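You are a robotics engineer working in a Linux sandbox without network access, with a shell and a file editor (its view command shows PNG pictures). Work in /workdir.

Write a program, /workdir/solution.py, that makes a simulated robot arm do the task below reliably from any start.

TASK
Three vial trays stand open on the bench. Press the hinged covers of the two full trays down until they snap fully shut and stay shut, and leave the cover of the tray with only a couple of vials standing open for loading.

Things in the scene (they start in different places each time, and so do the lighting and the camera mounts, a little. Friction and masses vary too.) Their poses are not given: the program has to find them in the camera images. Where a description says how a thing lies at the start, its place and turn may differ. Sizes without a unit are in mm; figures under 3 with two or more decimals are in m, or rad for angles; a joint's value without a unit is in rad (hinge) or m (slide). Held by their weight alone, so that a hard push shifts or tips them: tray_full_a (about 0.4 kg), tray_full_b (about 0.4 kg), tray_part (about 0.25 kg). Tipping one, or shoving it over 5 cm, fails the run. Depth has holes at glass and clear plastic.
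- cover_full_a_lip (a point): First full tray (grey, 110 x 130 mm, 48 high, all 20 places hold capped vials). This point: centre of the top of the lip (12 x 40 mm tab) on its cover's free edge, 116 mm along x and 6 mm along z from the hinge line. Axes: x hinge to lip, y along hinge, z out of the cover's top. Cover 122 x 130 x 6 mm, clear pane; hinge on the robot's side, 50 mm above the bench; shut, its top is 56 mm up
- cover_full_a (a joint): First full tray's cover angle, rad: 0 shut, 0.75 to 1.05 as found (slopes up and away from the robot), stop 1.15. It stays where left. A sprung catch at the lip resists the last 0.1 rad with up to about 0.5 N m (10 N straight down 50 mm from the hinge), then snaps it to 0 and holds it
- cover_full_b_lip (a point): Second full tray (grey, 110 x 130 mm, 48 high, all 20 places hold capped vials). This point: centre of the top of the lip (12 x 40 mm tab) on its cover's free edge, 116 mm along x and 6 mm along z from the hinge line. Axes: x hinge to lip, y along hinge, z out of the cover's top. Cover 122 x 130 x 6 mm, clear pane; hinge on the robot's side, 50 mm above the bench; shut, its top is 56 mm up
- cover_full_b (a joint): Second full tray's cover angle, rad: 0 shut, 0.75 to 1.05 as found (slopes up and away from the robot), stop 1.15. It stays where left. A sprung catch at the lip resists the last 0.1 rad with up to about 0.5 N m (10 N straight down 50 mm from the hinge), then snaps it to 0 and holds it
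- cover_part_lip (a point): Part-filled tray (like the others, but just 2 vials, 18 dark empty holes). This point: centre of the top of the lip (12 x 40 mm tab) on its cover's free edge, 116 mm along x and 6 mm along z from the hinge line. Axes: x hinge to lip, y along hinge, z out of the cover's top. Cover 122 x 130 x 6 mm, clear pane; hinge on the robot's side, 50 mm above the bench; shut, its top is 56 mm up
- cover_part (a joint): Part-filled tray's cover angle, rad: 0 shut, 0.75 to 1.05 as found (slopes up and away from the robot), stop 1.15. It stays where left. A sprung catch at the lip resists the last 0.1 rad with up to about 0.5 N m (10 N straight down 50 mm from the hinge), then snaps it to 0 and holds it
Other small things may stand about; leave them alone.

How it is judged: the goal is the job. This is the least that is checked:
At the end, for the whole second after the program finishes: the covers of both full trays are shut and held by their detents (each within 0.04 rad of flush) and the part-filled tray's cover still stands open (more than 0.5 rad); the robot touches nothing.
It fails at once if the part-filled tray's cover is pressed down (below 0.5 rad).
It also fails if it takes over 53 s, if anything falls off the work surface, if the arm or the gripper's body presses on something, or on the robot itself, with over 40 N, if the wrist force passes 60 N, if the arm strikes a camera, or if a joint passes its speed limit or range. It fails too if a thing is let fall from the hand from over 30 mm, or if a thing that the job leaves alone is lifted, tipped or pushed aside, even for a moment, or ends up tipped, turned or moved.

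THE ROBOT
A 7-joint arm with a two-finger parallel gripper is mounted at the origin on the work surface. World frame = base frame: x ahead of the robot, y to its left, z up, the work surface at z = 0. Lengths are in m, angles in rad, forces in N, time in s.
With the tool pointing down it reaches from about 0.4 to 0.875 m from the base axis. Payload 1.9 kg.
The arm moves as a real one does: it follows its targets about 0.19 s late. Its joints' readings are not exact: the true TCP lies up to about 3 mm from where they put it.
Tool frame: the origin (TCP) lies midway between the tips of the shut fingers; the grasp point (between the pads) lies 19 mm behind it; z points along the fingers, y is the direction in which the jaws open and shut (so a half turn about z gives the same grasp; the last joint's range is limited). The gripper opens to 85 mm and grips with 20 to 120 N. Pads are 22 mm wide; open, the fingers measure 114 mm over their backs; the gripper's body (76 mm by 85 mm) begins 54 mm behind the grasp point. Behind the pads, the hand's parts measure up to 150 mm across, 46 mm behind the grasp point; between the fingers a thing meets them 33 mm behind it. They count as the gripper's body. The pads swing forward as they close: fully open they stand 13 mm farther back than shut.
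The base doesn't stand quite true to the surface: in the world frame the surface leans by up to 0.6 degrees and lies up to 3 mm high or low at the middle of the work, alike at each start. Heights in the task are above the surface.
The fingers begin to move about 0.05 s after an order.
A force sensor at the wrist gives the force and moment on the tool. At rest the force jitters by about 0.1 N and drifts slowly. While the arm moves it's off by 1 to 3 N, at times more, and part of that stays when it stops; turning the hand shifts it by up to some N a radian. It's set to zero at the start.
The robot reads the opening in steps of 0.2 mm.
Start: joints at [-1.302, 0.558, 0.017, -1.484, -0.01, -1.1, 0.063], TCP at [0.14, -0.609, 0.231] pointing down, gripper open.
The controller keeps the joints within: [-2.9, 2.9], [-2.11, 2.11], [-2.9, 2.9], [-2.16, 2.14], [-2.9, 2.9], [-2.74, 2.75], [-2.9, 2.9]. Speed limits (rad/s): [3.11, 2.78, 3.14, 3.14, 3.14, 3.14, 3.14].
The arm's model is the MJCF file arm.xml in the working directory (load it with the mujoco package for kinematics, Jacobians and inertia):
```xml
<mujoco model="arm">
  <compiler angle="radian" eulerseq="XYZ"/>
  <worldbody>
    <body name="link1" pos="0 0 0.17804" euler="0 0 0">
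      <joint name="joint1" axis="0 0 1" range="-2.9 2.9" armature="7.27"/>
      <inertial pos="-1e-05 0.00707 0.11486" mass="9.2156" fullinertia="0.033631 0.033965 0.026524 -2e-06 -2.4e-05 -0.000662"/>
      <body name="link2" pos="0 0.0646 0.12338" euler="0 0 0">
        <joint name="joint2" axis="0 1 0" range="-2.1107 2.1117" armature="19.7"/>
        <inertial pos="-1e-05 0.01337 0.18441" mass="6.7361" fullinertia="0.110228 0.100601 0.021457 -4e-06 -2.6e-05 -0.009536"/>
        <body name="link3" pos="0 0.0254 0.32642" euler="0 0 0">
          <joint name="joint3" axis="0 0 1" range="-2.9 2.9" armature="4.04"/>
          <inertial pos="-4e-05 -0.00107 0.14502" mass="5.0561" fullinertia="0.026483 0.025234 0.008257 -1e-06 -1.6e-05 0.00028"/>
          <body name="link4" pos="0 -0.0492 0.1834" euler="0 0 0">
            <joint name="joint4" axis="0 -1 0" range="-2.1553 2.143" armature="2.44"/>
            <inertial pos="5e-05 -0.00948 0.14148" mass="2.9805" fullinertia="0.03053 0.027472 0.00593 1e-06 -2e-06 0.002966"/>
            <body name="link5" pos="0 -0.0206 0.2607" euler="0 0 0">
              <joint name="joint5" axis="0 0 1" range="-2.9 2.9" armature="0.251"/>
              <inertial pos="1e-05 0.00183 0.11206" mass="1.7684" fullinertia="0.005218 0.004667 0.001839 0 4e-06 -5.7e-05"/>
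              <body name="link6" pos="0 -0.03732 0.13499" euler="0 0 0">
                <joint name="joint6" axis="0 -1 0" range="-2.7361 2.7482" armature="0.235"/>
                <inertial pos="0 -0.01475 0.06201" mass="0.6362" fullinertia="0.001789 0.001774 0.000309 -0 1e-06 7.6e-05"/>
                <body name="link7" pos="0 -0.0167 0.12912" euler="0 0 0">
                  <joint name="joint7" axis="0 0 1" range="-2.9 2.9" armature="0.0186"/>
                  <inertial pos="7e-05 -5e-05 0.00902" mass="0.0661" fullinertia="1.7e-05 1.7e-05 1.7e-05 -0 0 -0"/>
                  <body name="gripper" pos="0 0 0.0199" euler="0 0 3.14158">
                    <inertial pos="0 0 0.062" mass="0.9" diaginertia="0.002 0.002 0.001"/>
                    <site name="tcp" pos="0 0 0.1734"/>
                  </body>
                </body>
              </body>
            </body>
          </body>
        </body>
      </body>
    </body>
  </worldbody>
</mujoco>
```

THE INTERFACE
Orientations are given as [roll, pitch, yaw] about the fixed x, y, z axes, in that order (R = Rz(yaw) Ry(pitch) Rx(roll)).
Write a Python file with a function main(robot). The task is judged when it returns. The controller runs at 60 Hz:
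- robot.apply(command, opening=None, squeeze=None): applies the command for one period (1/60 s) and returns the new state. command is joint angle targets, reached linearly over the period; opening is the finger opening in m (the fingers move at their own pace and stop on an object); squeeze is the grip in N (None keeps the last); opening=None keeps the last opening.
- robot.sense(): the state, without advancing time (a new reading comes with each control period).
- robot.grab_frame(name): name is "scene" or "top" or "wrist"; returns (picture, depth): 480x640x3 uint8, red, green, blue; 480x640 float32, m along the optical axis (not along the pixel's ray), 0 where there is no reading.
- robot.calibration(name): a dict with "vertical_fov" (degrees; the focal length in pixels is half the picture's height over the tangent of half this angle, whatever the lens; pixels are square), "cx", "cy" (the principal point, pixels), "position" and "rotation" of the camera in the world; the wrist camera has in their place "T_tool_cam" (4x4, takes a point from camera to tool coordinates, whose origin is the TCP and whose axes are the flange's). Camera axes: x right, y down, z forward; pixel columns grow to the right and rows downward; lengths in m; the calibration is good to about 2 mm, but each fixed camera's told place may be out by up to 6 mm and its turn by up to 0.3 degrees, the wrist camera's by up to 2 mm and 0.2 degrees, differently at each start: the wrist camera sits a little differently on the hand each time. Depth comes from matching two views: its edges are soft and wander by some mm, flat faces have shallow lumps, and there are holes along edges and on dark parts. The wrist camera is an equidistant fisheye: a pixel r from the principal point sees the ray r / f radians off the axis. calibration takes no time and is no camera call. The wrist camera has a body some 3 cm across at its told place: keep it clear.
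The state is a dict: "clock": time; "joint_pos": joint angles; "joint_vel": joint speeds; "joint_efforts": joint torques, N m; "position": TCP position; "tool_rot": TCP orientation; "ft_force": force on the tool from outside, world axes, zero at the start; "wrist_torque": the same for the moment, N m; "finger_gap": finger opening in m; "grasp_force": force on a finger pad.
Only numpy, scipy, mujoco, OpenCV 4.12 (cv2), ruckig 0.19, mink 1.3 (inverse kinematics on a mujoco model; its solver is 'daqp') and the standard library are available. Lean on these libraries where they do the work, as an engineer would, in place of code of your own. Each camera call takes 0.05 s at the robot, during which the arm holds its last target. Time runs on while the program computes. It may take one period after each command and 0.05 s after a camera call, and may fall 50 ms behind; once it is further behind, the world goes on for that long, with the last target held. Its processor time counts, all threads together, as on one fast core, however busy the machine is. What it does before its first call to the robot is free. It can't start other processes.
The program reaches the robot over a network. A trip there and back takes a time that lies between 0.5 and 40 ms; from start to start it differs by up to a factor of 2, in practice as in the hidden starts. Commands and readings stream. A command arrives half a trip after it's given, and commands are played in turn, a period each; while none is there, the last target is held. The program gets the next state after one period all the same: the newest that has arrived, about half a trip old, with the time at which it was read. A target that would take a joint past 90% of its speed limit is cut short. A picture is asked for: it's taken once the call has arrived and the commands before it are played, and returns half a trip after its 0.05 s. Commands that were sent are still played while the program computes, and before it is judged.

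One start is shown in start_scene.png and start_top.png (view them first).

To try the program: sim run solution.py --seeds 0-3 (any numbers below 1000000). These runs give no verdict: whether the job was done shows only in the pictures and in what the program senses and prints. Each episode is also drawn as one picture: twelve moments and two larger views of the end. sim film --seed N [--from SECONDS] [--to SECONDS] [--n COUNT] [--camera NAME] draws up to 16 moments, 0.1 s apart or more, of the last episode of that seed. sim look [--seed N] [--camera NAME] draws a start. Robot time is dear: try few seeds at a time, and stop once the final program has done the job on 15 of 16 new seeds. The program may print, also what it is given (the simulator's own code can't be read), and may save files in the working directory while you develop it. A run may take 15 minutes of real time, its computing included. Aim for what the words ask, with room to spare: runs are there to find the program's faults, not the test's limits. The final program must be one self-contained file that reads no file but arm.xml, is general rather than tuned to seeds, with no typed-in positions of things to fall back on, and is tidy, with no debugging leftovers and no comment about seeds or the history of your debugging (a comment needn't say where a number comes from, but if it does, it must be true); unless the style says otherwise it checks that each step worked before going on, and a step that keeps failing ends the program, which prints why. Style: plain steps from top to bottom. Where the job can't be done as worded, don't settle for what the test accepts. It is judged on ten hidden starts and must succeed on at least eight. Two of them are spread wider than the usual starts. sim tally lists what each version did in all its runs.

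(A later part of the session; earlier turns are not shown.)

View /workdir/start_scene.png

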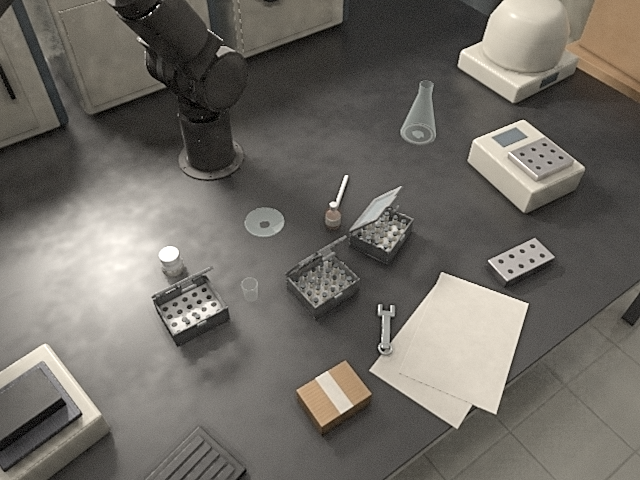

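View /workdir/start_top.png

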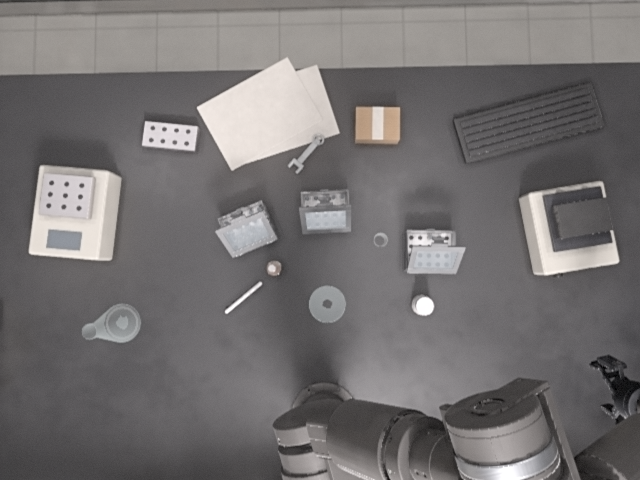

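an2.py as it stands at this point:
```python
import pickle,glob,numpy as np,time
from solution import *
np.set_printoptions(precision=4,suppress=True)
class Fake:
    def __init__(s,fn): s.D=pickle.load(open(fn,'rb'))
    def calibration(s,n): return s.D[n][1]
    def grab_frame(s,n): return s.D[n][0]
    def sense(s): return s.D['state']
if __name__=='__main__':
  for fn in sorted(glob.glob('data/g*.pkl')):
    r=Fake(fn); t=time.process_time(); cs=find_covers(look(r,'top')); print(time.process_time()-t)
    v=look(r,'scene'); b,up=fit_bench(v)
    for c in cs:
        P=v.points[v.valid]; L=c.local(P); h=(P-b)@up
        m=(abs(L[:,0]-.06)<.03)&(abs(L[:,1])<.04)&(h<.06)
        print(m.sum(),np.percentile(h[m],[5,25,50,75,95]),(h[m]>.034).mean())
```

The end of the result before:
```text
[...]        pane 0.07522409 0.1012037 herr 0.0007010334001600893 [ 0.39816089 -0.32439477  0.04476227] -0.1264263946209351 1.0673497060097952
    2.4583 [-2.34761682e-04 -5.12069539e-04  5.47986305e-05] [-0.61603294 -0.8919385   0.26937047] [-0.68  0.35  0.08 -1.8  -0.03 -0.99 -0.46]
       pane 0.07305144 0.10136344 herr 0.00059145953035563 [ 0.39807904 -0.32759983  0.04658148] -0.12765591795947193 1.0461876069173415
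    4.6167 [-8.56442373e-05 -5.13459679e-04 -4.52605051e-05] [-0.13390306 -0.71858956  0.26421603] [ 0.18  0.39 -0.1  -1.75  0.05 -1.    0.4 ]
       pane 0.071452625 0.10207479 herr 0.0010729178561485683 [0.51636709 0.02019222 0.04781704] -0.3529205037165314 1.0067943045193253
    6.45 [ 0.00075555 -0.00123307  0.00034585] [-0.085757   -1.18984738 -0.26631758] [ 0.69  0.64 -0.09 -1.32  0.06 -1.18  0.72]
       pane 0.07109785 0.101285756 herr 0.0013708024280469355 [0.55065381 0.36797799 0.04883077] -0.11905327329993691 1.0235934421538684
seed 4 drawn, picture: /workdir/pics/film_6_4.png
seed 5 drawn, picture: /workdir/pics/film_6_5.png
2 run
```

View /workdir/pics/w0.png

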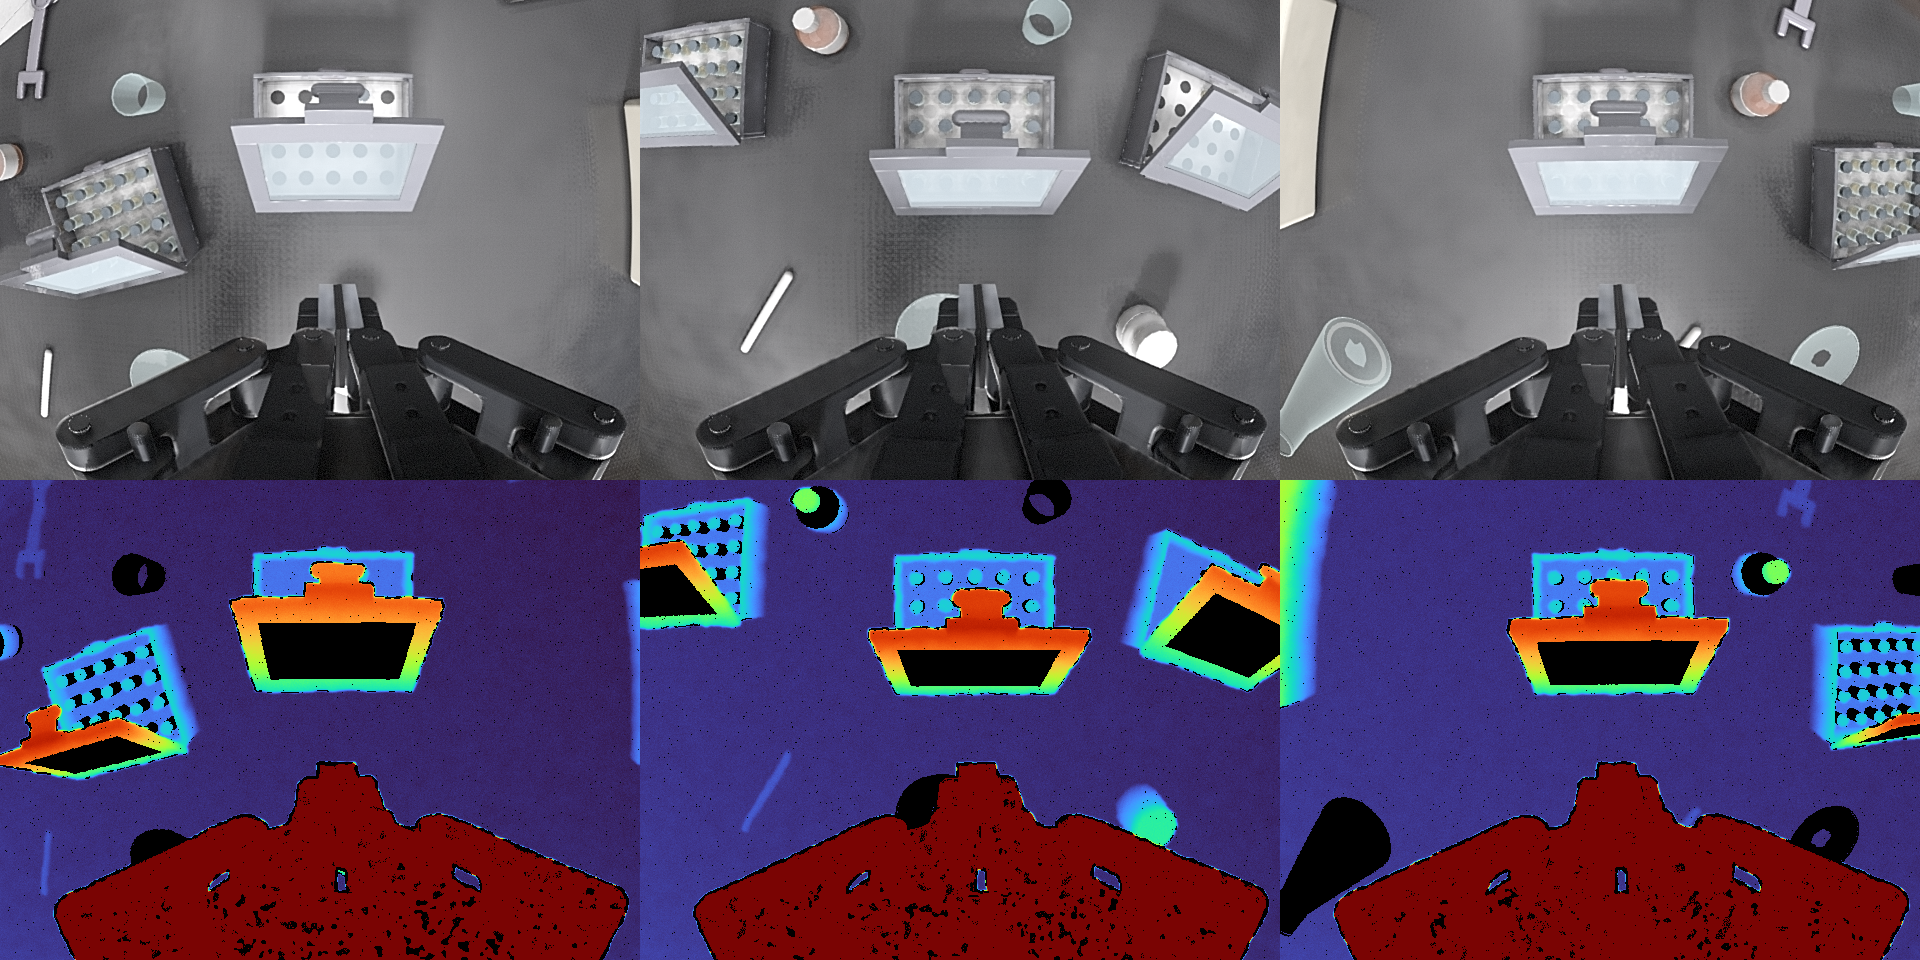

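```bash
cd /workdir; cat > an3.py <<'E'
from an2 import *
tiles=[]
for fn in sorted(glob.glob('data/w*.pkl')):
    r=Fake(fn); v=look(r,'wrist'); cs=find_covers(v); c=min(cs,key=lambda c:np.linalg.norm(c.hinge[:2]-v.origin[:2]))
    for c in cs:
        L=c.local(v.points[v.valid]); h=L[:,2]+.05
        m=(abs(L[:,0]-.055)<.048)&(abs(L[:,1])<.058)&(h<.055)
        print(np.histogram(h[m],np.arange(.014,.055,.002))[0])
        m&=h>.036
        im=np.zeros((140,140),'u1'); im[(L[m,0]*1000).round().astype(int),(L[m,1]*1000+70).round().astype(int)]=1
        im=cv2.morphologyEx(im,cv2.MORPH_CLOSE,np.ones((3,3)))
        n,_,st,ce=cv2.connectedComponentsWithStats(im)
        print([(round(y),round(x-70),int(a)) for (x,y),a in zip(ce[1:],st[1:,4]) if a>30])
E
python an3.py | grep -v pane
```

```text
[   0    7  835 1266   63   27   30   39   17   17   11   16   11   16
   12   21   16    6   11    5]
[(89, -26, 60)]
[   0    6 1365 1744  197  118  110   87   69   81   85   99  162  312
  478  734   67    8   22   15]
[(17, -46, 171), (42, -23, 129), (42, -47, 143), (44, -1, 66), (45, 24, 55), (44, 47, 73), (66, 51, 167), (67, -47, 136), (67, -22, 141), (66, 1, 121), (66, 25, 124), (90, 51, 165), (91, -46, 136), (90, -22, 140), (90, 1, 126), (90, 25, 120)]
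[  0   8 631 805 169  93  66  41  69  67  48  62 140 239 276 473 118  19
  12   7]
[(15, -56, 34), (18, -46, 96), (45, -50, 251), (44, -22, 74), (67, -43, 138), (67, -19, 114), (68, 1, 52), (91, -48, 204), (91, 29, 124), (90, 53, 119), (91, -19, 132), (91, 5, 121)]
[   0    7  829 1112   79   45   46   32   22   31   35   33   31   18
   11    7    4    5    2   14]
[(12, 55, 41)]
[   0   14 1478 2273  232  129  110   91   78   64   67   71   77  102
  253  611   66   12   10   10]
[(64, -27, 38), (66, 24, 119), (65, 48, 95), (66, -48, 100), (90, -48, 110), (90, -24, 97), (91, -1, 117), (90, 24, 102), (89, 48, 102)]
[   0   16 1239 1538  190  110   88   85   66   55   64   67   65   94
  216  504   83   17   21   22]
[(66, -48, 119), (65, 26, 82), (66, 48, 97), (69, -25, 36), (91, -24, 100), (90, 24, 100), (90, 49, 113), (91, -48, 120), (92, -1, 88)]
[   0   27 1676 1850  202  129  124  101   68   69   74   69   83   98
  289  616   87    7   11   10]
[(66, 24, 111), (66, -48, 117), (65, -26, 48), (66, 48, 105), (88, -1, 123), (90, -48, 124), (90, -24, 106), (90, 24, 110), (90, 48, 109)]
[   0   27 2087 2175  108   44   52   41   33   18   37   31   14   25
   58  134   26   11    9   10]
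[(90, -24, 121), (90, 0, 96)]
[   0   15 1430 1932  192  138   91   74   92   86   69   70   94  100
  301  652   70   11   13    6]
[(64, -27, 90), (66, 23, 133), (66, -48, 114), (66, 48, 111), (89, -24, 118), (89, -1, 113), (90, 24, 104), (90, -48, 115), (90, 48, 109)]
```

```bash
cd /workdir; cat > an4.py <<'E'
from an2 import *
for fn in sorted(glob.glob('data/g*.pkl'))+sorted(glob.glob('data/w*_0.pkl')):
    r=Fake(fn); v=look(r,'top'); b,up=fit_bench(v); h=(v.points-b)@up
    cs=find_covers(v)
    n,L,st,_=cv2.connectedComponentsWithStats(cv2.dilate((v.valid&(h>.1)).astype('u1'),np.ones((3,3))))
    for i in range(1,n):
        m=(L==i)&v.valid&(h>.1); P=v.points[m]
        if len(P)<10: continue
        w,V=np.linalg.eigh(np.cov(P[:,:2].T)); f=V[:,0]*np.sign(V[:,0]@P[:,:2].mean(0))
        c=min(cs,key=lambda c:np.linalg.norm(c.hinge[:2]-P.mean(0)[:2]))
        print(len(P),P.mean(0),'top %.3f'%h[m].max(),np.ptp(P[:,:2]@V,axis=0),'yaw %.2f'%np.arctan2(f[1],f[0]),'| %.2f'%np.arctan2(c.axes[1,0],c.axes[0,0]),c.local(P.mean(0)))
    print()
E
python an4.py | grep -v pane
```

```text
1913 [0.593  0.6724 0.1037] top 0.113 [0.1126 0.1413] yaw -0.16 | -0.34 [-0.0708  0.366   0.055 ]
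510 [0.5938 0.2835 0.1238] top 0.150 [0.0607 0.1363] yaw -0.35 | -0.34 [0.061  0.0003 0.0783]
448 [ 0.5755 -0.0047  0.1264] top 0.155 [0.0603 0.1292] yaw 0.09 | 0.08 [0.0524 0.0004 0.0832]
2737 [ 0.5137 -0.6435  0.1084] top 0.139 [0.1531 0.1543] yaw 0.06 | 0.05 [ 0.1545 -0.358   0.0701]
423 [ 0.4024 -0.2861  0.1184] top 0.146 [0.0581 0.1342] yaw 0.12 | 0.05 [0.0622 0.0048 0.0767]
26323 [ 0.1649 -0.1858  0.6175] top 0.797 [0.256  0.8965] yaw 0.18 | 0.05 [-0.172   0.1219  0.5737]

1859 [0.6023 0.6626 0.1029] top 0.113 [0.1109 0.1403] yaw -0.14 | 0.10 [0.1325 0.4498 0.0549]
450 [ 0.5972 -0.2694  0.1294] top 0.155 [0.0592 0.1288] yaw -0.06 | -0.03 [0.0517 0.0015 0.0827]
447 [0.5618 0.2069 0.1331] top 0.160 [0.0634 0.1305] yaw 0.08 | 0.10 [0.0476 0.0003 0.0856]
2621 [ 0.5212 -0.6543  0.1174] top 0.140 [0.1536 0.1641] yaw 0.00 | -0.03 [-0.0137 -0.3854  0.0709]
468 [ 0.4989 -0.0839  0.1275] top 0.149 [0.0616 0.1284] yaw -0.34 | -0.35 [ 0.0589 -0.0007  0.0802]
25481 [ 0.1669 -0.1841  0.6085] top 0.797 [0.3424 0.8768] yaw 0.20 | -0.35 [-0.2212 -0.2073  0.5602]

2033 [0.606  0.6621 0.1142] top 0.113 [0.12   0.1447] yaw -0.23 | -0.25 [0.0643 0.3262 0.055 ]
464 [ 0.5543 -0.0858  0.1332] top 0.150 [0.0589 0.128 ] yaw -0.85 | -0.82 [ 0.0608 -0.0024  0.0775]
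445 [ 0.5728 -0.317   0.1346] top 0.152 [0.0575 0.1331] yaw 0.19 | 0.19 [ 0.0552 -0.0011  0.08  ]
2647 [ 0.5225 -0.6486  0.1227] top 0.139 [0.1695 0.1816] yaw 0.47 | 0.19 [-0.0564 -0.3175  0.0696]
475 [0.5149 0.3486 0.1387] top 0.153 [0.0613 0.1344] yaw -0.28 | -0.25 [0.0546 0.     0.081 ]
25963 [ 0.1722 -0.1905  0.6162] top 0.793 [0.3469 0.8866] yaw 0.16 | 0.19 [-0.3146  0.2005  0.5607]

2023 [0.6072 0.6639 0.1111] top 0.113 [0.1149 0.1376] yaw -0.03 | -0.45 [-0.0412  0.468   0.0546]
547 [ 0.6027 -0.3443  0.121 ] top 0.139 [0.0664 0.1276] yaw -0.69 | -0.69 [ 0.0705 -0.0004  0.0702]
2717 [ 0.522  -0.6458  0.12  ] top 0.139 [0.1501 0.1596] yaw 0.07 | -0.69 [ 0.199  -0.2847  0.0706]
464 [ 0.5289 -0.0404  0.1356] top 0.158 [0.0593 0.1295] yaw -0.33 | -0.33 [0.0529 0.0033 0.0828]
456 [0.5037 0.1951 0.1273] top 0.142 [0.0536 0.1295] yaw -0.46 | -0.45 [0.067  0.0004 0.073 ]
23966 [ 0.1805 -0.1863  0.6136] top 0.793 [0.3276 0.8156] yaw 0.16 | -0.33 [-0.2322 -0.2452  0.5604]

1776 [0.6009 0.667  0.1009] top 0.112 [0.1107 0.1342] yaw -0.09 | 0.09 [0.1589 0.3909 0.0546]
467 [ 0.5674 -0.2186  0.1174] top 0.150 [0.067  0.1268] yaw -0.13 | -0.08 [ 0.062  -0.0005  0.0765]
2643 [ 0.5152 -0.6491  0.1088] top 0.141 [0.156  0.1615] yaw -0.04 | -0.08 [ 0.0445 -0.4339  0.0704]
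467 [0.5283 0.2704 0.1278] top 0.159 [0.0603 0.1334] yaw 0.09 | 0.09 [0.0511 0.0025 0.0837]
454 [ 0.4993 -0.0067  0.129 ] top 0.158 [0.0605 0.1301] yaw 0.18 | 0.17 [ 0.0478 -0.0013  0.0865]
23590 [ 0.1702 -0.1841  0.6097] top 0.794 [0.2823 0.8608] yaw 0.18 | 0.17 [-0.3073 -0.1184  0.5672]

2054 [0.6032 0.6625 0.1043] top 0.113 [0.1188 0.1455] yaw 0.03 | -0.12 [0.0157 0.2976 0.0555]
478 [0.6003 0.3601 0.1326] top 0.157 [0.0666 0.1407] yaw -0.17 | -0.12 [ 0.0497 -0.0028  0.0852]
2603 [ 0.5167 -0.6504  0.1127] top 0.138 [0.1509 0.1573] yaw 0.24 | -0.13 [ 0.1602 -0.3067  0.0701]
480 [0.564  0.0056 0.1298] top 0.158 [0.0622 0.1323] yaw -0.34 | -0.34 [0.0508 0.0003 0.084 ]
483 [ 0.4463 -0.3271  0.129 ] top 0.157 [0.0607 0.14  ] yaw -0.08 | -0.13 [0.0472 0.0044 0.0845]
27076 [ 0.1677 -0.189   0.6103] top 0.795 [0.3704 0.9105] yaw 0.16 | -0.13 [-0.2495  0.1062  0.564 ]
```

```bash
cd /workdir; cat > solution.py <<'E'
"""Shut the covers of the two full vial trays and leave the part-filled one open.

The top camera finds the raised covers roughly. The wrist camera measures each one by
its clear pane, which leaves a rectangular hole in the depth picture, and counts the
vials under it. The shut fingers then swing each full tray's cover down about its hinge
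and press it home, and the wrist camera checks that it stayed shut.
"""
from dataclasses import dataclass

import cv2
import mink
import mujoco
import numpy as np
from ruckig import InputParameter, Ruckig, Trajectory
from scipy.spatial.transform import Rotation

DT = 1 / 60

# Tray and cover. Distances along the tray or the cover are from the hinge line.
HINGE_HEIGHT = 0.050
COVER_THICKNESS = 0.006
PANE_SIZE = np.array([0.074, 0.102])
PANE_CENTRE = 0.055
VIAL_PLACES = [(0.055 + 0.024 * (row - 1.5), 0.024 * (column - 2)) for row in range(4) for column in range(5)]
CAP_HEIGHT = 0.044
DECK_HEIGHT = 0.020
OPEN_ANGLE = 0.5                # a cover above this stands open
SHUT_ANGLE = 0.025              # a cover below this is shut
CATCH_ANGLE = 0.15              # a little before the catch begins to resist

# Hand and motion.
PAD_HALF_WIDTH = 0.011
PUSH_POINT = 0.102              # on the frame beyond the pane, still over the tray's base
HOVER_HEIGHT = 0.24             # fingertips well above the open covers
PRESS_SPEED = 0.006
PRESS_FORCE = 10.0              # twice what the catch needs at PUSH_POINT
JAM_FORCE = 12.0                # a freely swinging cover needs far less
TRIES = 3


class StepFailed(Exception):
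    pass


def rotation(rpy):
    return Rotation.from_euler("xyz", rpy).as_matrix()


# ---------------------------------------------------------------- seeing

@dataclass
class View:
    """One depth picture in world coordinates, with the bench's plane as seen in it."""
    origin: np.ndarray
    rays: np.ndarray
    points: np.ndarray
    valid: np.ndarray
    bench_point: np.ndarray
    up: np.ndarray

    def height(self, points):
        return (points - self.bench_point) @ self.up


@dataclass
class Cover:
    """A cover's hinge frame (x to the lip when shut, y along the hinge, z up) and its angle."""
    hinge: np.ndarray
    axes: np.ndarray
    angle: float

    @property
    def forward(self):
        return self.axes[:, 0]

    def top_point(self, along, angle):
        """Point on the centre line of the cover's top when it stands at the given angle."""
        return self.hinge + self.axes @ rotation([0, -angle, 0]) @ [along, 0, COVER_THICKNESS]


def camera_rays(calibration, fisheye):
    """Ray of each pixel, scaled to unit length along the optical axis."""
    focal = 240 / np.tan(np.radians(calibration["vertical_fov"]) / 2)
    rows, columns = np.mgrid[:480, :640]
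    x, y = (columns - calibration["cx"]) / focal, (rows - calibration["cy"]) / focal
    if fisheye:
        off_axis = np.maximum(np.hypot(x, y), 1e-9)
        stretch = np.tan(off_axis) / off_axis
        x, y = x * stretch, y * stretch
    return np.dstack([x, y, np.ones_like(x)])


def fit_plane(points):
    """Centre and upward normal of the plane through most of the points."""
    keep = np.ones(len(points), bool)
    for _ in range(6):
        centre = points[keep].mean(axis=0)
        normal = np.linalg.eigh(np.cov(points[keep].T))[1][:, 0]
        distance = np.abs((points - centre) @ normal)
        keep = distance <= 2.5 * np.median(distance)
    return centre, normal * np.sign(normal[2])


def look(robot, name):
    """Take a depth picture. For the wrist camera the arm must be at rest."""
    calibration = robot.calibration(name)
    _, depth = robot.grab_frame(name)
    if name == "wrist":
        state, mount = robot.sense(), np.asarray(calibration["T_tool_cam"])
        tool = rotation(state["tool_rot"])
        origin, turn = state["position"] + tool @ mount[:3, 3], tool @ mount[:3, :3]
    else:
        origin, turn = np.asarray(calibration["position"]), rotation(calibration["rotation"])
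    rays = camera_rays(calibration, fisheye=name == "wrist") @ turn.T
    points, valid = origin + rays * depth[..., None], depth > 0
    sample = points[::4, ::4][valid[::4, ::4]]
    bench = sample[np.abs(sample[:, 2]) < 0.025]
    if len(bench) < 200:
        raise StepFailed(f"the {name} camera does not see the bench")
    return View(origin, rays, points, valid, *fit_plane(bench))


def grow(mask, pixels):
    return cv2.dilate(mask.astype(np.uint8), np.ones((2 * pixels + 1,) * 2, np.uint8)) > 0


def regions(mask, least_area):
    """Masks of the connected regions with at least this many pixels."""
    count, labels, stats, _ = cv2.connectedComponentsWithStats(mask.astype(np.uint8), connectivity=4)
    return [labels == i for i in range(1, count) if stats[i, cv2.CC_STAT_AREA] >= least_area]


def hinge_axes(along_hinge, up, place):
    """Axes of a cover at this place; its hinge is on the robot's side."""
    forward = np.cross(along_hinge, up)
    forward *= np.sign(forward @ place) / np.linalg.norm(forward)
    return np.column_stack([forward, np.cross(up, forward), up])


def spot_open_covers(view):
    """Rough covers from above: the part over 0.1 m high is a strip as wide as a tray."""
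    heights = view.height(view.points)
    raised = view.valid & (heights > 0.10)
    covers = []
    for region in regions(grow(raised, 2), 150):
        points, top = view.points[region & raised], heights[region & raised].max()
        centre = points.mean(axis=0)
        directions = np.linalg.eigh(np.cov(points[:, :2].T))[1]
        short, long = np.ptp(points[:, :2] @ directions, axis=0)
        if short < 0.095 and 0.10 < long < 0.17 and 0.12 < top < 0.18 and 0.3 < np.hypot(*centre[:2]) < 0.9:
            axes = hinge_axes(np.append(directions[:, 1], 0), view.up, centre)
            hinge = centre - axes @ [0.055, 0, view.height(centre) - HINGE_HEIGHT]
            covers.append(Cover(hinge, axes, angle=np.nan))
    return covers


def cover_from_pane(view, hole):
    """The cover whose pane is this hole in a wrist depth picture, or None if it is no pane."""
    frame = view.points[grow(hole, 8) & view.valid]
    if len(frame) < 200:
        return None
    point, normal = fit_plane(frame)
    if not 0.04 < view.height(point) < 0.13:
        return None

    # In the frame's plane the hole must be a rectangle of the pane's size.
    rays = view.rays[hole]
    pane = view.origin + rays * ((point - view.origin) @ normal / (rays @ normal))[:, None]
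    first = np.cross([0, 1, 0], normal)
    first /= np.linalg.norm(first)
    basis = np.array([first, np.cross(normal, first)])
    corners = cv2.boxPoints(cv2.minAreaRect(((pane - point) @ basis.T).astype(np.float32)))
    short, long = sorted([corners[1] - corners[0], corners[2] - corners[1]], key=np.linalg.norm)
    if np.abs(np.linalg.norm([short, long], axis=1) - PANE_SIZE).max() > 0.012:
        return None

    centre = point + corners.mean(axis=0) @ basis
    axes = hinge_axes(long @ basis, view.up, centre)
    angle = np.arctan2(-normal @ axes[:, 0], normal @ view.up)
    hinge = centre - axes @ rotation([0, -angle, 0]) @ [PANE_CENTRE, 0, COVER_THICKNESS]
    height_error = view.height(hinge) - HINGE_HEIGHT
    if abs(height_error) > 0.010:
        return None
    return Cover(hinge - height_error * view.up, axes, angle)


def find_cover(view, near):
    """The cover whose hinge lies by the given point, or None."""
    holes = cv2.morphologyEx((~view.valid).astype(np.uint8), cv2.MORPH_OPEN, np.ones((5, 5), np.uint8))
    for hole in regions(holes, 1500):
        cover = cover_from_pane(view, hole)
        if cover is not None and np.linalg.norm(cover.hinge - near) < 0.06:
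            return cover
    return None


def count_places(view, cover):
    """Numbers of vial places seen filled and seen empty; hidden places count as neither."""
    rays, heights = view.rays[view.valid], view.height(view.points[view.valid])
    at_cap_height = view.origin + rays * ((CAP_HEIGHT - view.height(view.origin)) / (rays @ view.up))[:, None]
    on_tray = (at_cap_height - cover.hinge) @ cover.axes[:, :2]
    close = np.abs(on_tray).max(axis=1) < 0.11
    on_tray, heights = on_tray[close], heights[close]
    filled = empty = 0
    for place in VIAL_PLACES:
        seen = heights[np.linalg.norm(on_tray - place, axis=1) < 0.004]
        if len(seen) >= 10:
            filled += abs(np.median(seen) - CAP_HEIGHT) < 0.008
            empty += abs(np.median(seen) - DECK_HEIGHT) < 0.008
    return filled, empty


# ---------------------------------------------------------------- moving

def timed(start, goal, speed, acceleration):
    """Jerk-limited move from rest to rest, one sample per control period."""
    size = len(start)
    request, trajectory = InputParameter(size), Trajectory(size)
    request.current_position, request.target_position = list(start), list(goal)
    request.max_velocity = [speed] * size
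    request.max_acceleration = [acceleration] * size
    request.max_jerk = [6 * acceleration] * size
    Ruckig(size).calculate(request, trajectory)
    return [np.array(trajectory.at_time(min(t, trajectory.duration))[0])
            for t in np.arange(DT, trajectory.duration + DT, DT)]


class Arm:
    """Moves the hand with the fingers shut and pointing down; keeps the pose last commanded."""

    def __init__(self, robot):
        model = mujoco.MjModel.from_xml_path("arm.xml")
        self.robot = robot
        self.kinematics = mink.Configuration(model)
        self.tool_task = mink.FrameTask("tcp", "site", position_cost=1.0, orientation_cost=0.5)
        self.limits = [mink.ConfigurationLimit(model, min_distance_from_limits=0.03)]
        state = robot.sense()
        self.joints, self.position = np.array(state["joint_pos"]), np.array(state["position"])
        self.turn = rotation(state["tool_rot"])

    def solve(self, position, turn, guess):
        self.kinematics.update(guess)
        self.tool_task.set_target(mink.SE3.from_rotation_and_translation(mink.SO3.from_matrix(turn), position))
        for _ in range(50):
            if np.linalg.norm(self.tool_task.compute_error(self.kinematics)) < 1e-5:
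                return self.kinematics.q
            step = mink.solve_ik(self.kinematics, [self.tool_task], 1.0, "daqp", damping=1e-4, limits=self.limits)
            self.kinematics.integrate_inplace(step, 1.0)
        raise StepFailed(f"cannot reach {np.round(position, 3)}")

    def step_to(self, position):
        """Command one period of motion; returns the force on the tool."""
        self.joints, self.position = self.solve(position, self.turn, self.joints), position
        st = self.robot.apply(self.joints) #DBG
        LOG.append(np.r_[st["clock"], position, st["position"], st["ft_force"]]) #DBG
        return st["ft_force"] #DBG
        return self.robot.apply(self.joints)["ft_force"]

    def line_to(self, goal):
        start, length = self.position, np.linalg.norm(goal - self.position)
        for (distance,) in timed([0.0], [length], speed=0.25, acceleration=0.8):
            self.step_to(start + (goal - start) * distance / length)

    def rise(self):
        if self.position[2] < HOVER_HEIGHT - 0.001:
            self.line_to(np.append(self.position[:2], HOVER_HEIGHT))

    def settle(self):
        """Hold the target until the arm has caught up; returns the force at rest."""
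        forces = [self.step_to(self.position) for _ in range(30)]
        return np.mean(forces[-6:], axis=0)

    def hover(self, cover, ahead):
        """Come to rest high over a tray, `ahead` of its hinge, with the camera on the lip's side."""
        self.rise()
        position = np.append((cover.hinge + ahead * cover.forward)[:2], HOVER_HEIGHT)
        turn = rotation([np.pi, 0, np.arctan2(cover.forward[1], cover.forward[0])])
        guess = self.joints.copy()
        guess[0] += np.arctan2(position[1], position[0]) - np.arctan2(self.position[1], self.position[0])
        goal = self.solve(position, turn, guess)
        for joints in timed(self.joints, goal, speed=1.0, acceleration=2.0):
            self.robot.apply(joints, opening=0.0)
        self.joints, self.position, self.turn = goal, position, turn
        self.settle()


# ---------------------------------------------------------------- steps

def find_trays(robot):
    """The three open covers, roughly, from right to left."""
    for _ in range(TRIES):
        covers = spot_open_covers(look(robot, "top"))
        if len(covers) == 3:
            return sorted(covers, key=lambda cover: cover.hinge[1])
    raise StepFailed(f"expected 3 open covers, the top camera shows {len(covers)}")


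def measure_cover(arm, known):
    """Measure a cover's place and angle with the wrist camera, from other spots if need be."""
    for ahead in (0.0, -0.025, 0.025):
        arm.hover(known, ahead)
        cover = find_cover(look(arm.robot, "wrist"), known.hinge)
        if cover is not None:
            print("   cover", cover.hinge.round(4), round(np.arctan2(cover.forward[1], cover.forward[0]), 3), round(cover.angle, 4), ahead, arm.robot.sense()["clock"]) #DBG
            return cover
    raise StepFailed(f"the wrist camera does not find the cover near {np.round(known.hinge, 3)}")


def is_full(arm, cover):
    """Look in under the cover from beyond the lip and tell a full tray from a part-filled one."""
    for ahead in (0.11, 0.14, 0.08):
        arm.hover(cover, ahead)
        filled, empty = count_places(look(arm.robot, "wrist"), cover)
        print(f"tray at {np.round(cover.hinge[:2], 3)}: {filled} places seen filled, {empty} empty")
        if filled >= 5 and empty <= 1:
            return True
        if empty >= 3 and filled <= 3:
            return False
    raise StepFailed(f"cannot tell whether the tray at {np.round(cover.hinge[:2], 3)} is full")


def press_cover(arm, cover):
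    """Swing the cover down about its hinge, press it through the catch and lift off."""
    def fingertips(angle):
        """Puts the pads' leading edge on the push point."""
        return cover.top_point(PUSH_POINT, angle) - PAD_HALF_WIDTH * cover.forward

    clear_angle = max(cover.angle, CATCH_ANGLE) + 0.15
    arm.hover(cover, (fingertips(clear_angle) - cover.hinge) @ cover.forward)
    arm.line_to(fingertips(clear_angle))
    unloaded = arm.settle()

    for (angle,) in timed([clear_angle], [CATCH_ANGLE], speed=0.5, acceleration=1.5):
        if np.linalg.norm(arm.step_to(fingertips(angle)) - unloaded) > JAM_FORCE:
            print(f"the cover resisted at {angle:.2f} rad")
            arm.rise()
            return

    # Press slowly until the cover is felt to bottom out, or to a little below where it should.
    for angle in np.arange(CATCH_ANGLE, -0.08, -PRESS_SPEED * DT / PUSH_POINT):
        if (arm.step_to(fingertips(angle)) - unloaded)[2] > PRESS_FORCE:
            break
    print("   stop angle", angle) #DBG
    arm.rise()


def shut_cover(arm, cover):
    for _ in range(TRIES):
        press_cover(arm, cover)
        cover = measure_cover(arm, cover)
        print(f"cover at {np.round(cover.hinge[:2], 3)} is at {cover.angle:.3f} rad after the press")
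        if cover.angle < SHUT_ANGLE:
            return
    raise StepFailed(f"the cover at {np.round(cover.hinge[:2], 3)} does not stay shut")


def main(robot):
    arm = Arm(robot)
    try:
        # 1. Find the trays, measure their covers and see which are full.
        full, part_filled = [], []
        for rough in find_trays(robot):
            cover = measure_cover(arm, rough)
            (full if is_full(arm, cover) else part_filled).append(cover)
        if len(full) != 2:
            raise StepFailed(f"expected 2 full trays, found {len(full)}")

        # 2. Shut the full trays, beginning with the one nearer the hand.
        for cover in reversed(full):
            shut_cover(arm, cover)

        # 3. Check that the part-filled tray still stands open.
        angle = measure_cover(arm, part_filled[0]).angle
        if angle < OPEN_ANGLE:
            raise StepFailed("the part-filled tray's cover no longer stands open")
        print(f"done: both full trays are shut, the part-filled one stands open at {angle:.2f} rad")
    except StepFailed as failure:
        print(f"stopped: {failure}")
        arm.rise()
        arm.settle()
    np.save("data/log%d.npy" % (__import__("time").time() * 1000), LOG) #DBG
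LOG = [] #DBG
E
cp solution.py dev.py
cat > an5.py <<'E'
from an2 import *
for fn in sorted(glob.glob('data/g*.pkl'))+sorted(glob.glob('data/w*_0.pkl')):
    print([c.hinge[:2] for c in spot_open_covers(look(Fake(fn),'top'))])
for fn in sorted(glob.glob('data/w*.pkl')):
    r=Fake(fn); v=look(r,'wrist'); c=find_cover(v,np.r_[r.D['state']['position'][:2],.05]); print(c.hinge,c.angle,count_places(v,c))
E
python an5.py && sim run dev.py --seeds 3
```

```text
[array([0.5417, 0.3033]), array([ 0.5203, -0.009 ]), array([ 0.3473, -0.2919])]
[array([ 0.542, -0.266]), array([0.5066, 0.2027]), array([ 0.4467, -0.0655])]
[array([ 0.5179, -0.0441]), array([ 0.5187, -0.3272]), array([0.462 , 0.3643])]
[array([ 0.56  , -0.3089]), array([ 0.4765, -0.022 ]), array([0.4541, 0.22  ])]
[array([ 0.5126, -0.2109]), array([0.4732, 0.2658]), array([ 0.4449, -0.0161])]
[array([0.5458, 0.3701]), array([0.5118, 0.0242]), array([ 0.3912, -0.3221])]
[ 0.5056 -0.2183  0.045 ] 0.8659654422564712 (np.int64(0), np.int64(3))
[ 0.4523 -0.0185  0.0463] 1.049534146532014 (np.int64(8), np.int64(0))
[0.4766 0.2587 0.0473] 0.9917092414378457 (np.int64(8), np.int64(0))
[ 0.3991 -0.3277  0.0466] 1.0483075285825394 (np.int64(8), np.int64(0))
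[0.5165 0.02   0.0478] 1.007402534275374 (np.int64(2), np.int64(7))
[0.5506 0.3678 0.0488] 1.0221659489077832 (np.int64(9), np.int64(0))
seed 3: ran (37.84 s, 0.23 s of it while the program computed)
  peaks (forces smoothed over 0.04 s; joint_speed as a share of its limit): {'wrist_N': 12.89, 'joint_speed': 0.32}
  printed:
       cover [ 0.5405 -0.2667  0.0476] -0.024 0.9752 0.0 2.5417
    tray at [ 0.54  -0.267]: 16 places seen filled, 0 empty
       cover [ 0.4417 -0.0612  0.0495] -0.353 0.9301 0.0 6.075
    tray at [ 0.442 -0.061]: 13 places seen filled, 0 empty
       cover [0.5124 0.2037 0.05  ] 0.105 1.041 0.0 9.45
    tray at [0.512 0.204]: 2 places seen filled, 15 empty
       stop angle -0.04803921568627381
       cover [ 0.4425 -0.0607  0.0493] -0.349 -0.0083 0.0 22.6
    cover at [ 0.442 -0.061] is at -0.008 rad after the press
       stop angle -0.04607843137254833
       cover [ 0.5418 -0.2654  0.0477] -0.017 -0.01 0.0 34.3167
    cover at [ 0.542 -0.265] is at -0.010 rad after the press
       cover [0.5132 0.2039 0.05  ] 0.104 1.0418 0.0 36.5333
    done: both full trays are shut, the part-filled one stands open at 1.04 rad
seed 3 drawn, picture: /workdir/pics/film_7_3.png
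1 run
```

View /workdir/pics/film_7_3.png

```bash
cd /workdir; cat > lg.py <<'E'
import numpy as np,glob,sys
np.set_printoptions(precision=4,suppress=True,linewidth=160)
L=np.load(sorted(glob.glob('data/log*'))[-1]); L=L[L[:,6]<.16]
for r in L[:len(L)//2:8]: print(r[0].round(2),r[1:4],(r[4:7]-r[1:4]),r[7:].round(1))
E
python lg.py
```

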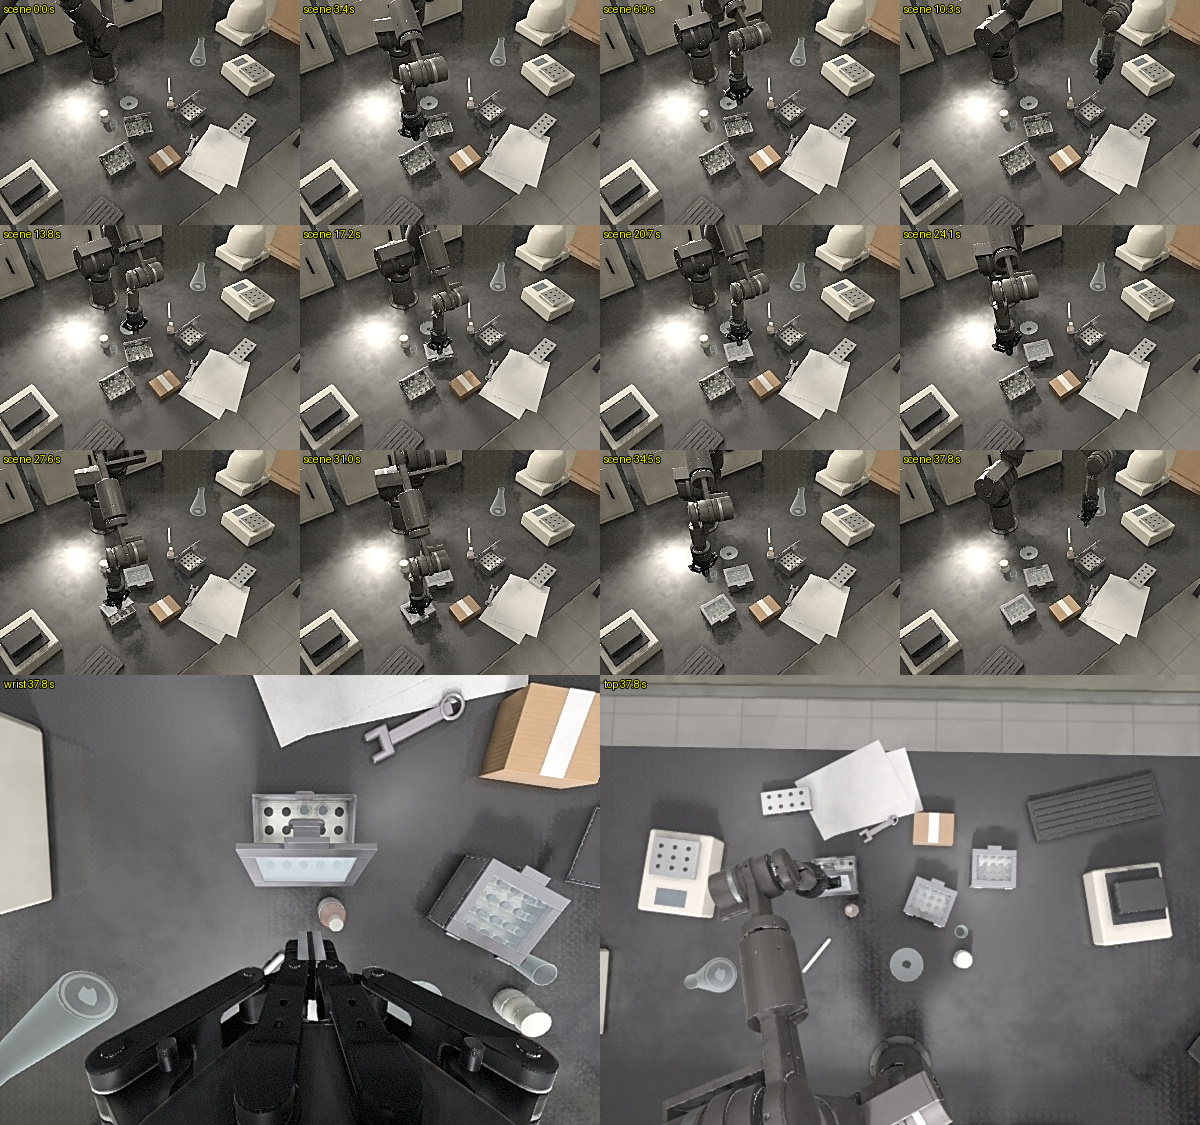

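```text
13.62 [ 0.4719 -0.0726  0.1422] [-0.0005 -0.0019  0.0157] [-0.6 -1.1 -2.1]
13.75 [ 0.4719 -0.0726  0.1421] [-0.001  -0.0025  0.0046] [-1.2 -0.8  0. ]
13.88 [ 0.4719 -0.0726  0.1421] [-0.0006 -0.0025  0.0019] [-0.6 -0.5 -0.3]
14.02 [ 0.4719 -0.0726  0.1421] [ 0.0001 -0.0011  0.0013] [-0.6  0.2 -0. ]
14.15 [ 0.4719 -0.0726  0.1421] [ 0.0001 -0.0005  0.0007] [-0.8  0.1 -0.3]
14.28 [ 0.472  -0.0727  0.1421] [-0.0001 -0.0002  0.0004] [-0.4  0.2 -0.4]
14.42 [ 0.4735 -0.0732  0.1413] [-0.0016  0.0005  0.0009] [-0.4  0.  -0.2]
14.55 [ 0.4772 -0.0746  0.1393] [-0.0055  0.0019  0.002 ] [-0.7  0.2 -0.3]
14.68 [ 0.4824 -0.0765  0.136 ] [-0.0116  0.003   0.0022] [-1.3  0.  -0.5]
14.82 [ 0.4877 -0.0784  0.1322] [-0.0113  0.0032  0.0036] [-0.7 -0.3  0. ]
14.95 [ 0.4927 -0.0803  0.128 ] [-0.0091  0.0031  0.0049] [-0.6  0.2 -0.4]
15.08 [ 0.4975 -0.082   0.1235] [-0.0084  0.0031  0.0057] [-2.2 -0.8  0.4]
15.22 [ 0.502  -0.0836  0.1186] [-0.0073  0.003   0.0065] [-2.1 -0.4  0.9]
15.35 [ 0.5061 -0.0851  0.1134] [-0.0065  0.0029  0.0071] [-1.4 -0.4  0.6]
15.48 [ 0.51   -0.0865  0.108 ] [-0.0058  0.0028  0.0076] [-0.9 -1.1  1.4]
15.62 [ 0.5134 -0.0878  0.1022] [-0.0051  0.0025  0.0081] [-0.4  0.6  1.5]
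15.75 [ 0.5166 -0.0889  0.0963] [-0.0045  0.0021  0.0085] [-0.1  0.2  1.4]
15.88 [ 0.5193 -0.0899  0.0901] [-0.0038  0.0018  0.0088] [0.  0.4 1.3]
16.02 [ 0.5216 -0.0907  0.0838] [-0.0032  0.0015  0.0092] [0.4 0.1 1.3]
16.15 [ 0.5235 -0.0914  0.0775] [-0.0027  0.0012  0.0092] [0.6 0.6 1.6]
16.28 [ 0.5247 -0.0918  0.0727] [-0.0018  0.0007  0.0077] [1.4 0.2 2.5]
16.42 [ 0.5252 -0.092   0.0705] [-0.001   0.0003  0.0043] [ 0.1 -0.2  2.1]
16.55 [ 0.5252 -0.092   0.0702] [-0.0005  0.      0.0013] [ 1.2 -0.1  1.3]
16.68 [ 0.5254 -0.092   0.0695] [-0.0003 -0.      0.001 ] [ 0.4 -0.1  1.3]
16.82 [ 0.5255 -0.0921  0.0687] [-0.0003  0.      0.0013] [-0.6 -0.1  1.2]
16.95 [ 0.5256 -0.0921  0.0679] [-0.0003  0.      0.0013] [-0.5  0.2  1.5]
17.08 [ 0.5258 -0.0922  0.0671] [-0.0003  0.      0.0012] [0.3 0.1 1.8]
17.22 [ 0.5259 -0.0922  0.0663] [-0.0003 -0.      0.0011] [ 0.6 -0.1  1.8]
17.35 [ 0.526  -0.0923  0.0655] [-0.0002 -0.      0.0011] [ 0.7 -0.3  1.8]
17.48 [ 0.5261 -0.0923  0.0648] [-0.0002 -0.      0.0011] [ 0.6 -0.4  1.6]
17.62 [ 0.5263 -0.0924  0.064 ] [-0.0002 -0.      0.0011] [ 0.6 -0.3  1.8]
17.75 [ 0.5264 -0.0924  0.0632] [-0.0002 -0.      0.0011] [ 0.8 -0.6  1.8]
17.88 [ 0.5265 -0.0924  0.0624] [-0.0001 -0.      0.0012] [ 0.4 -0.3  2.7]
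18.02 [ 0.5265 -0.0925  0.0616] [-0.0001 -0.0001  0.0013] [-0.2 -0.4  5.1]
18.15 [ 0.5266 -0.0925  0.0608] [-0.0001 -0.0001  0.0013] [-0.2 -0.6  5.4]
18.28 [ 0.5267 -0.0925  0.06  ] [-0.0001 -0.0001  0.0014] [-0.2 -0.4  5.3]
18.42 [ 0.5268 -0.0925  0.0592] [-0.     -0.0001  0.0014] [-0.8 -0.4  5. ]
18.55 [ 0.5269 -0.0926  0.0584] [ 0.     -0.0001  0.0014] [-0.7 -0.3  4.2]
18.68 [ 0.5269 -0.0926  0.0576] [ 0.0001 -0.0001  0.0013] [-1.9  0.   3.5]
18.82 [ 0.527  -0.0926  0.0568] [ 0.0002 -0.0001  0.0013] [-2.1  0.1  3. ]
18.95 [ 0.527  -0.0926  0.056 ] [ 0.0004 -0.0001  0.0013] [-1.9  0.3  2.6]
19.08 [ 0.5271 -0.0926  0.0552] [ 0.0006 -0.0001  0.0014] [-1.9  0.1  1.9]
19.22 [ 0.5271 -0.0926  0.0544] [ 0.0008 -0.0002  0.0014] [-2.   0.1  1.5]
19.35 [ 0.5271 -0.0926  0.0536] [ 0.0009 -0.0002  0.0015] [-2.  -0.   1.3]
19.48 [ 0.5272 -0.0927  0.0528] [ 0.0011 -0.0002  0.0015] [-1.3 -0.2  0.6]
19.62 [ 0.5272 -0.0927  0.052 ] [ 0.0012 -0.0003  0.0016] [-2.4  0.4  3.1]
19.75 [ 0.5272 -0.0927  0.0512] [ 0.0014 -0.0003  0.0018] [-2.7  0.7  5.6]
19.88 [ 0.5272 -0.0927  0.0504] [ 0.0014 -0.0004  0.002 ] [-3.4  1.4  8.9]
20.02 [ 0.5272 -0.0927  0.0506] [ 0.0015 -0.0004  0.0012] [-4.6  2.  11.3]
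20.15 [ 0.5272 -0.0927  0.0581] [ 0.0015 -0.0004 -0.0067] [-4.7  1.8 11.7]
20.28 [ 0.5272 -0.0927  0.0794] [ 0.0013 -0.0003 -0.0272] [ 2.8 -0.5  5.8]
20.42 [ 0.5272 -0.0927  0.111 ] [-0.0046  0.0009 -0.0471] [-1.2 -0.8 -2.2]
20.55 [ 0.5272 -0.0927  0.1444] [-0.0034  0.0018 -0.0531] [ 0.4 -0.8  0.3]
20.68 [ 0.5272 -0.0927  0.1777] [-0.0022  0.0022 -0.0541] [-1.6 -1.5 -0.6]
20.82 [ 0.5272 -0.0927  0.2095] [-0.0016  0.0023 -0.0529] [-0.6 -0.8 -0.8]
```

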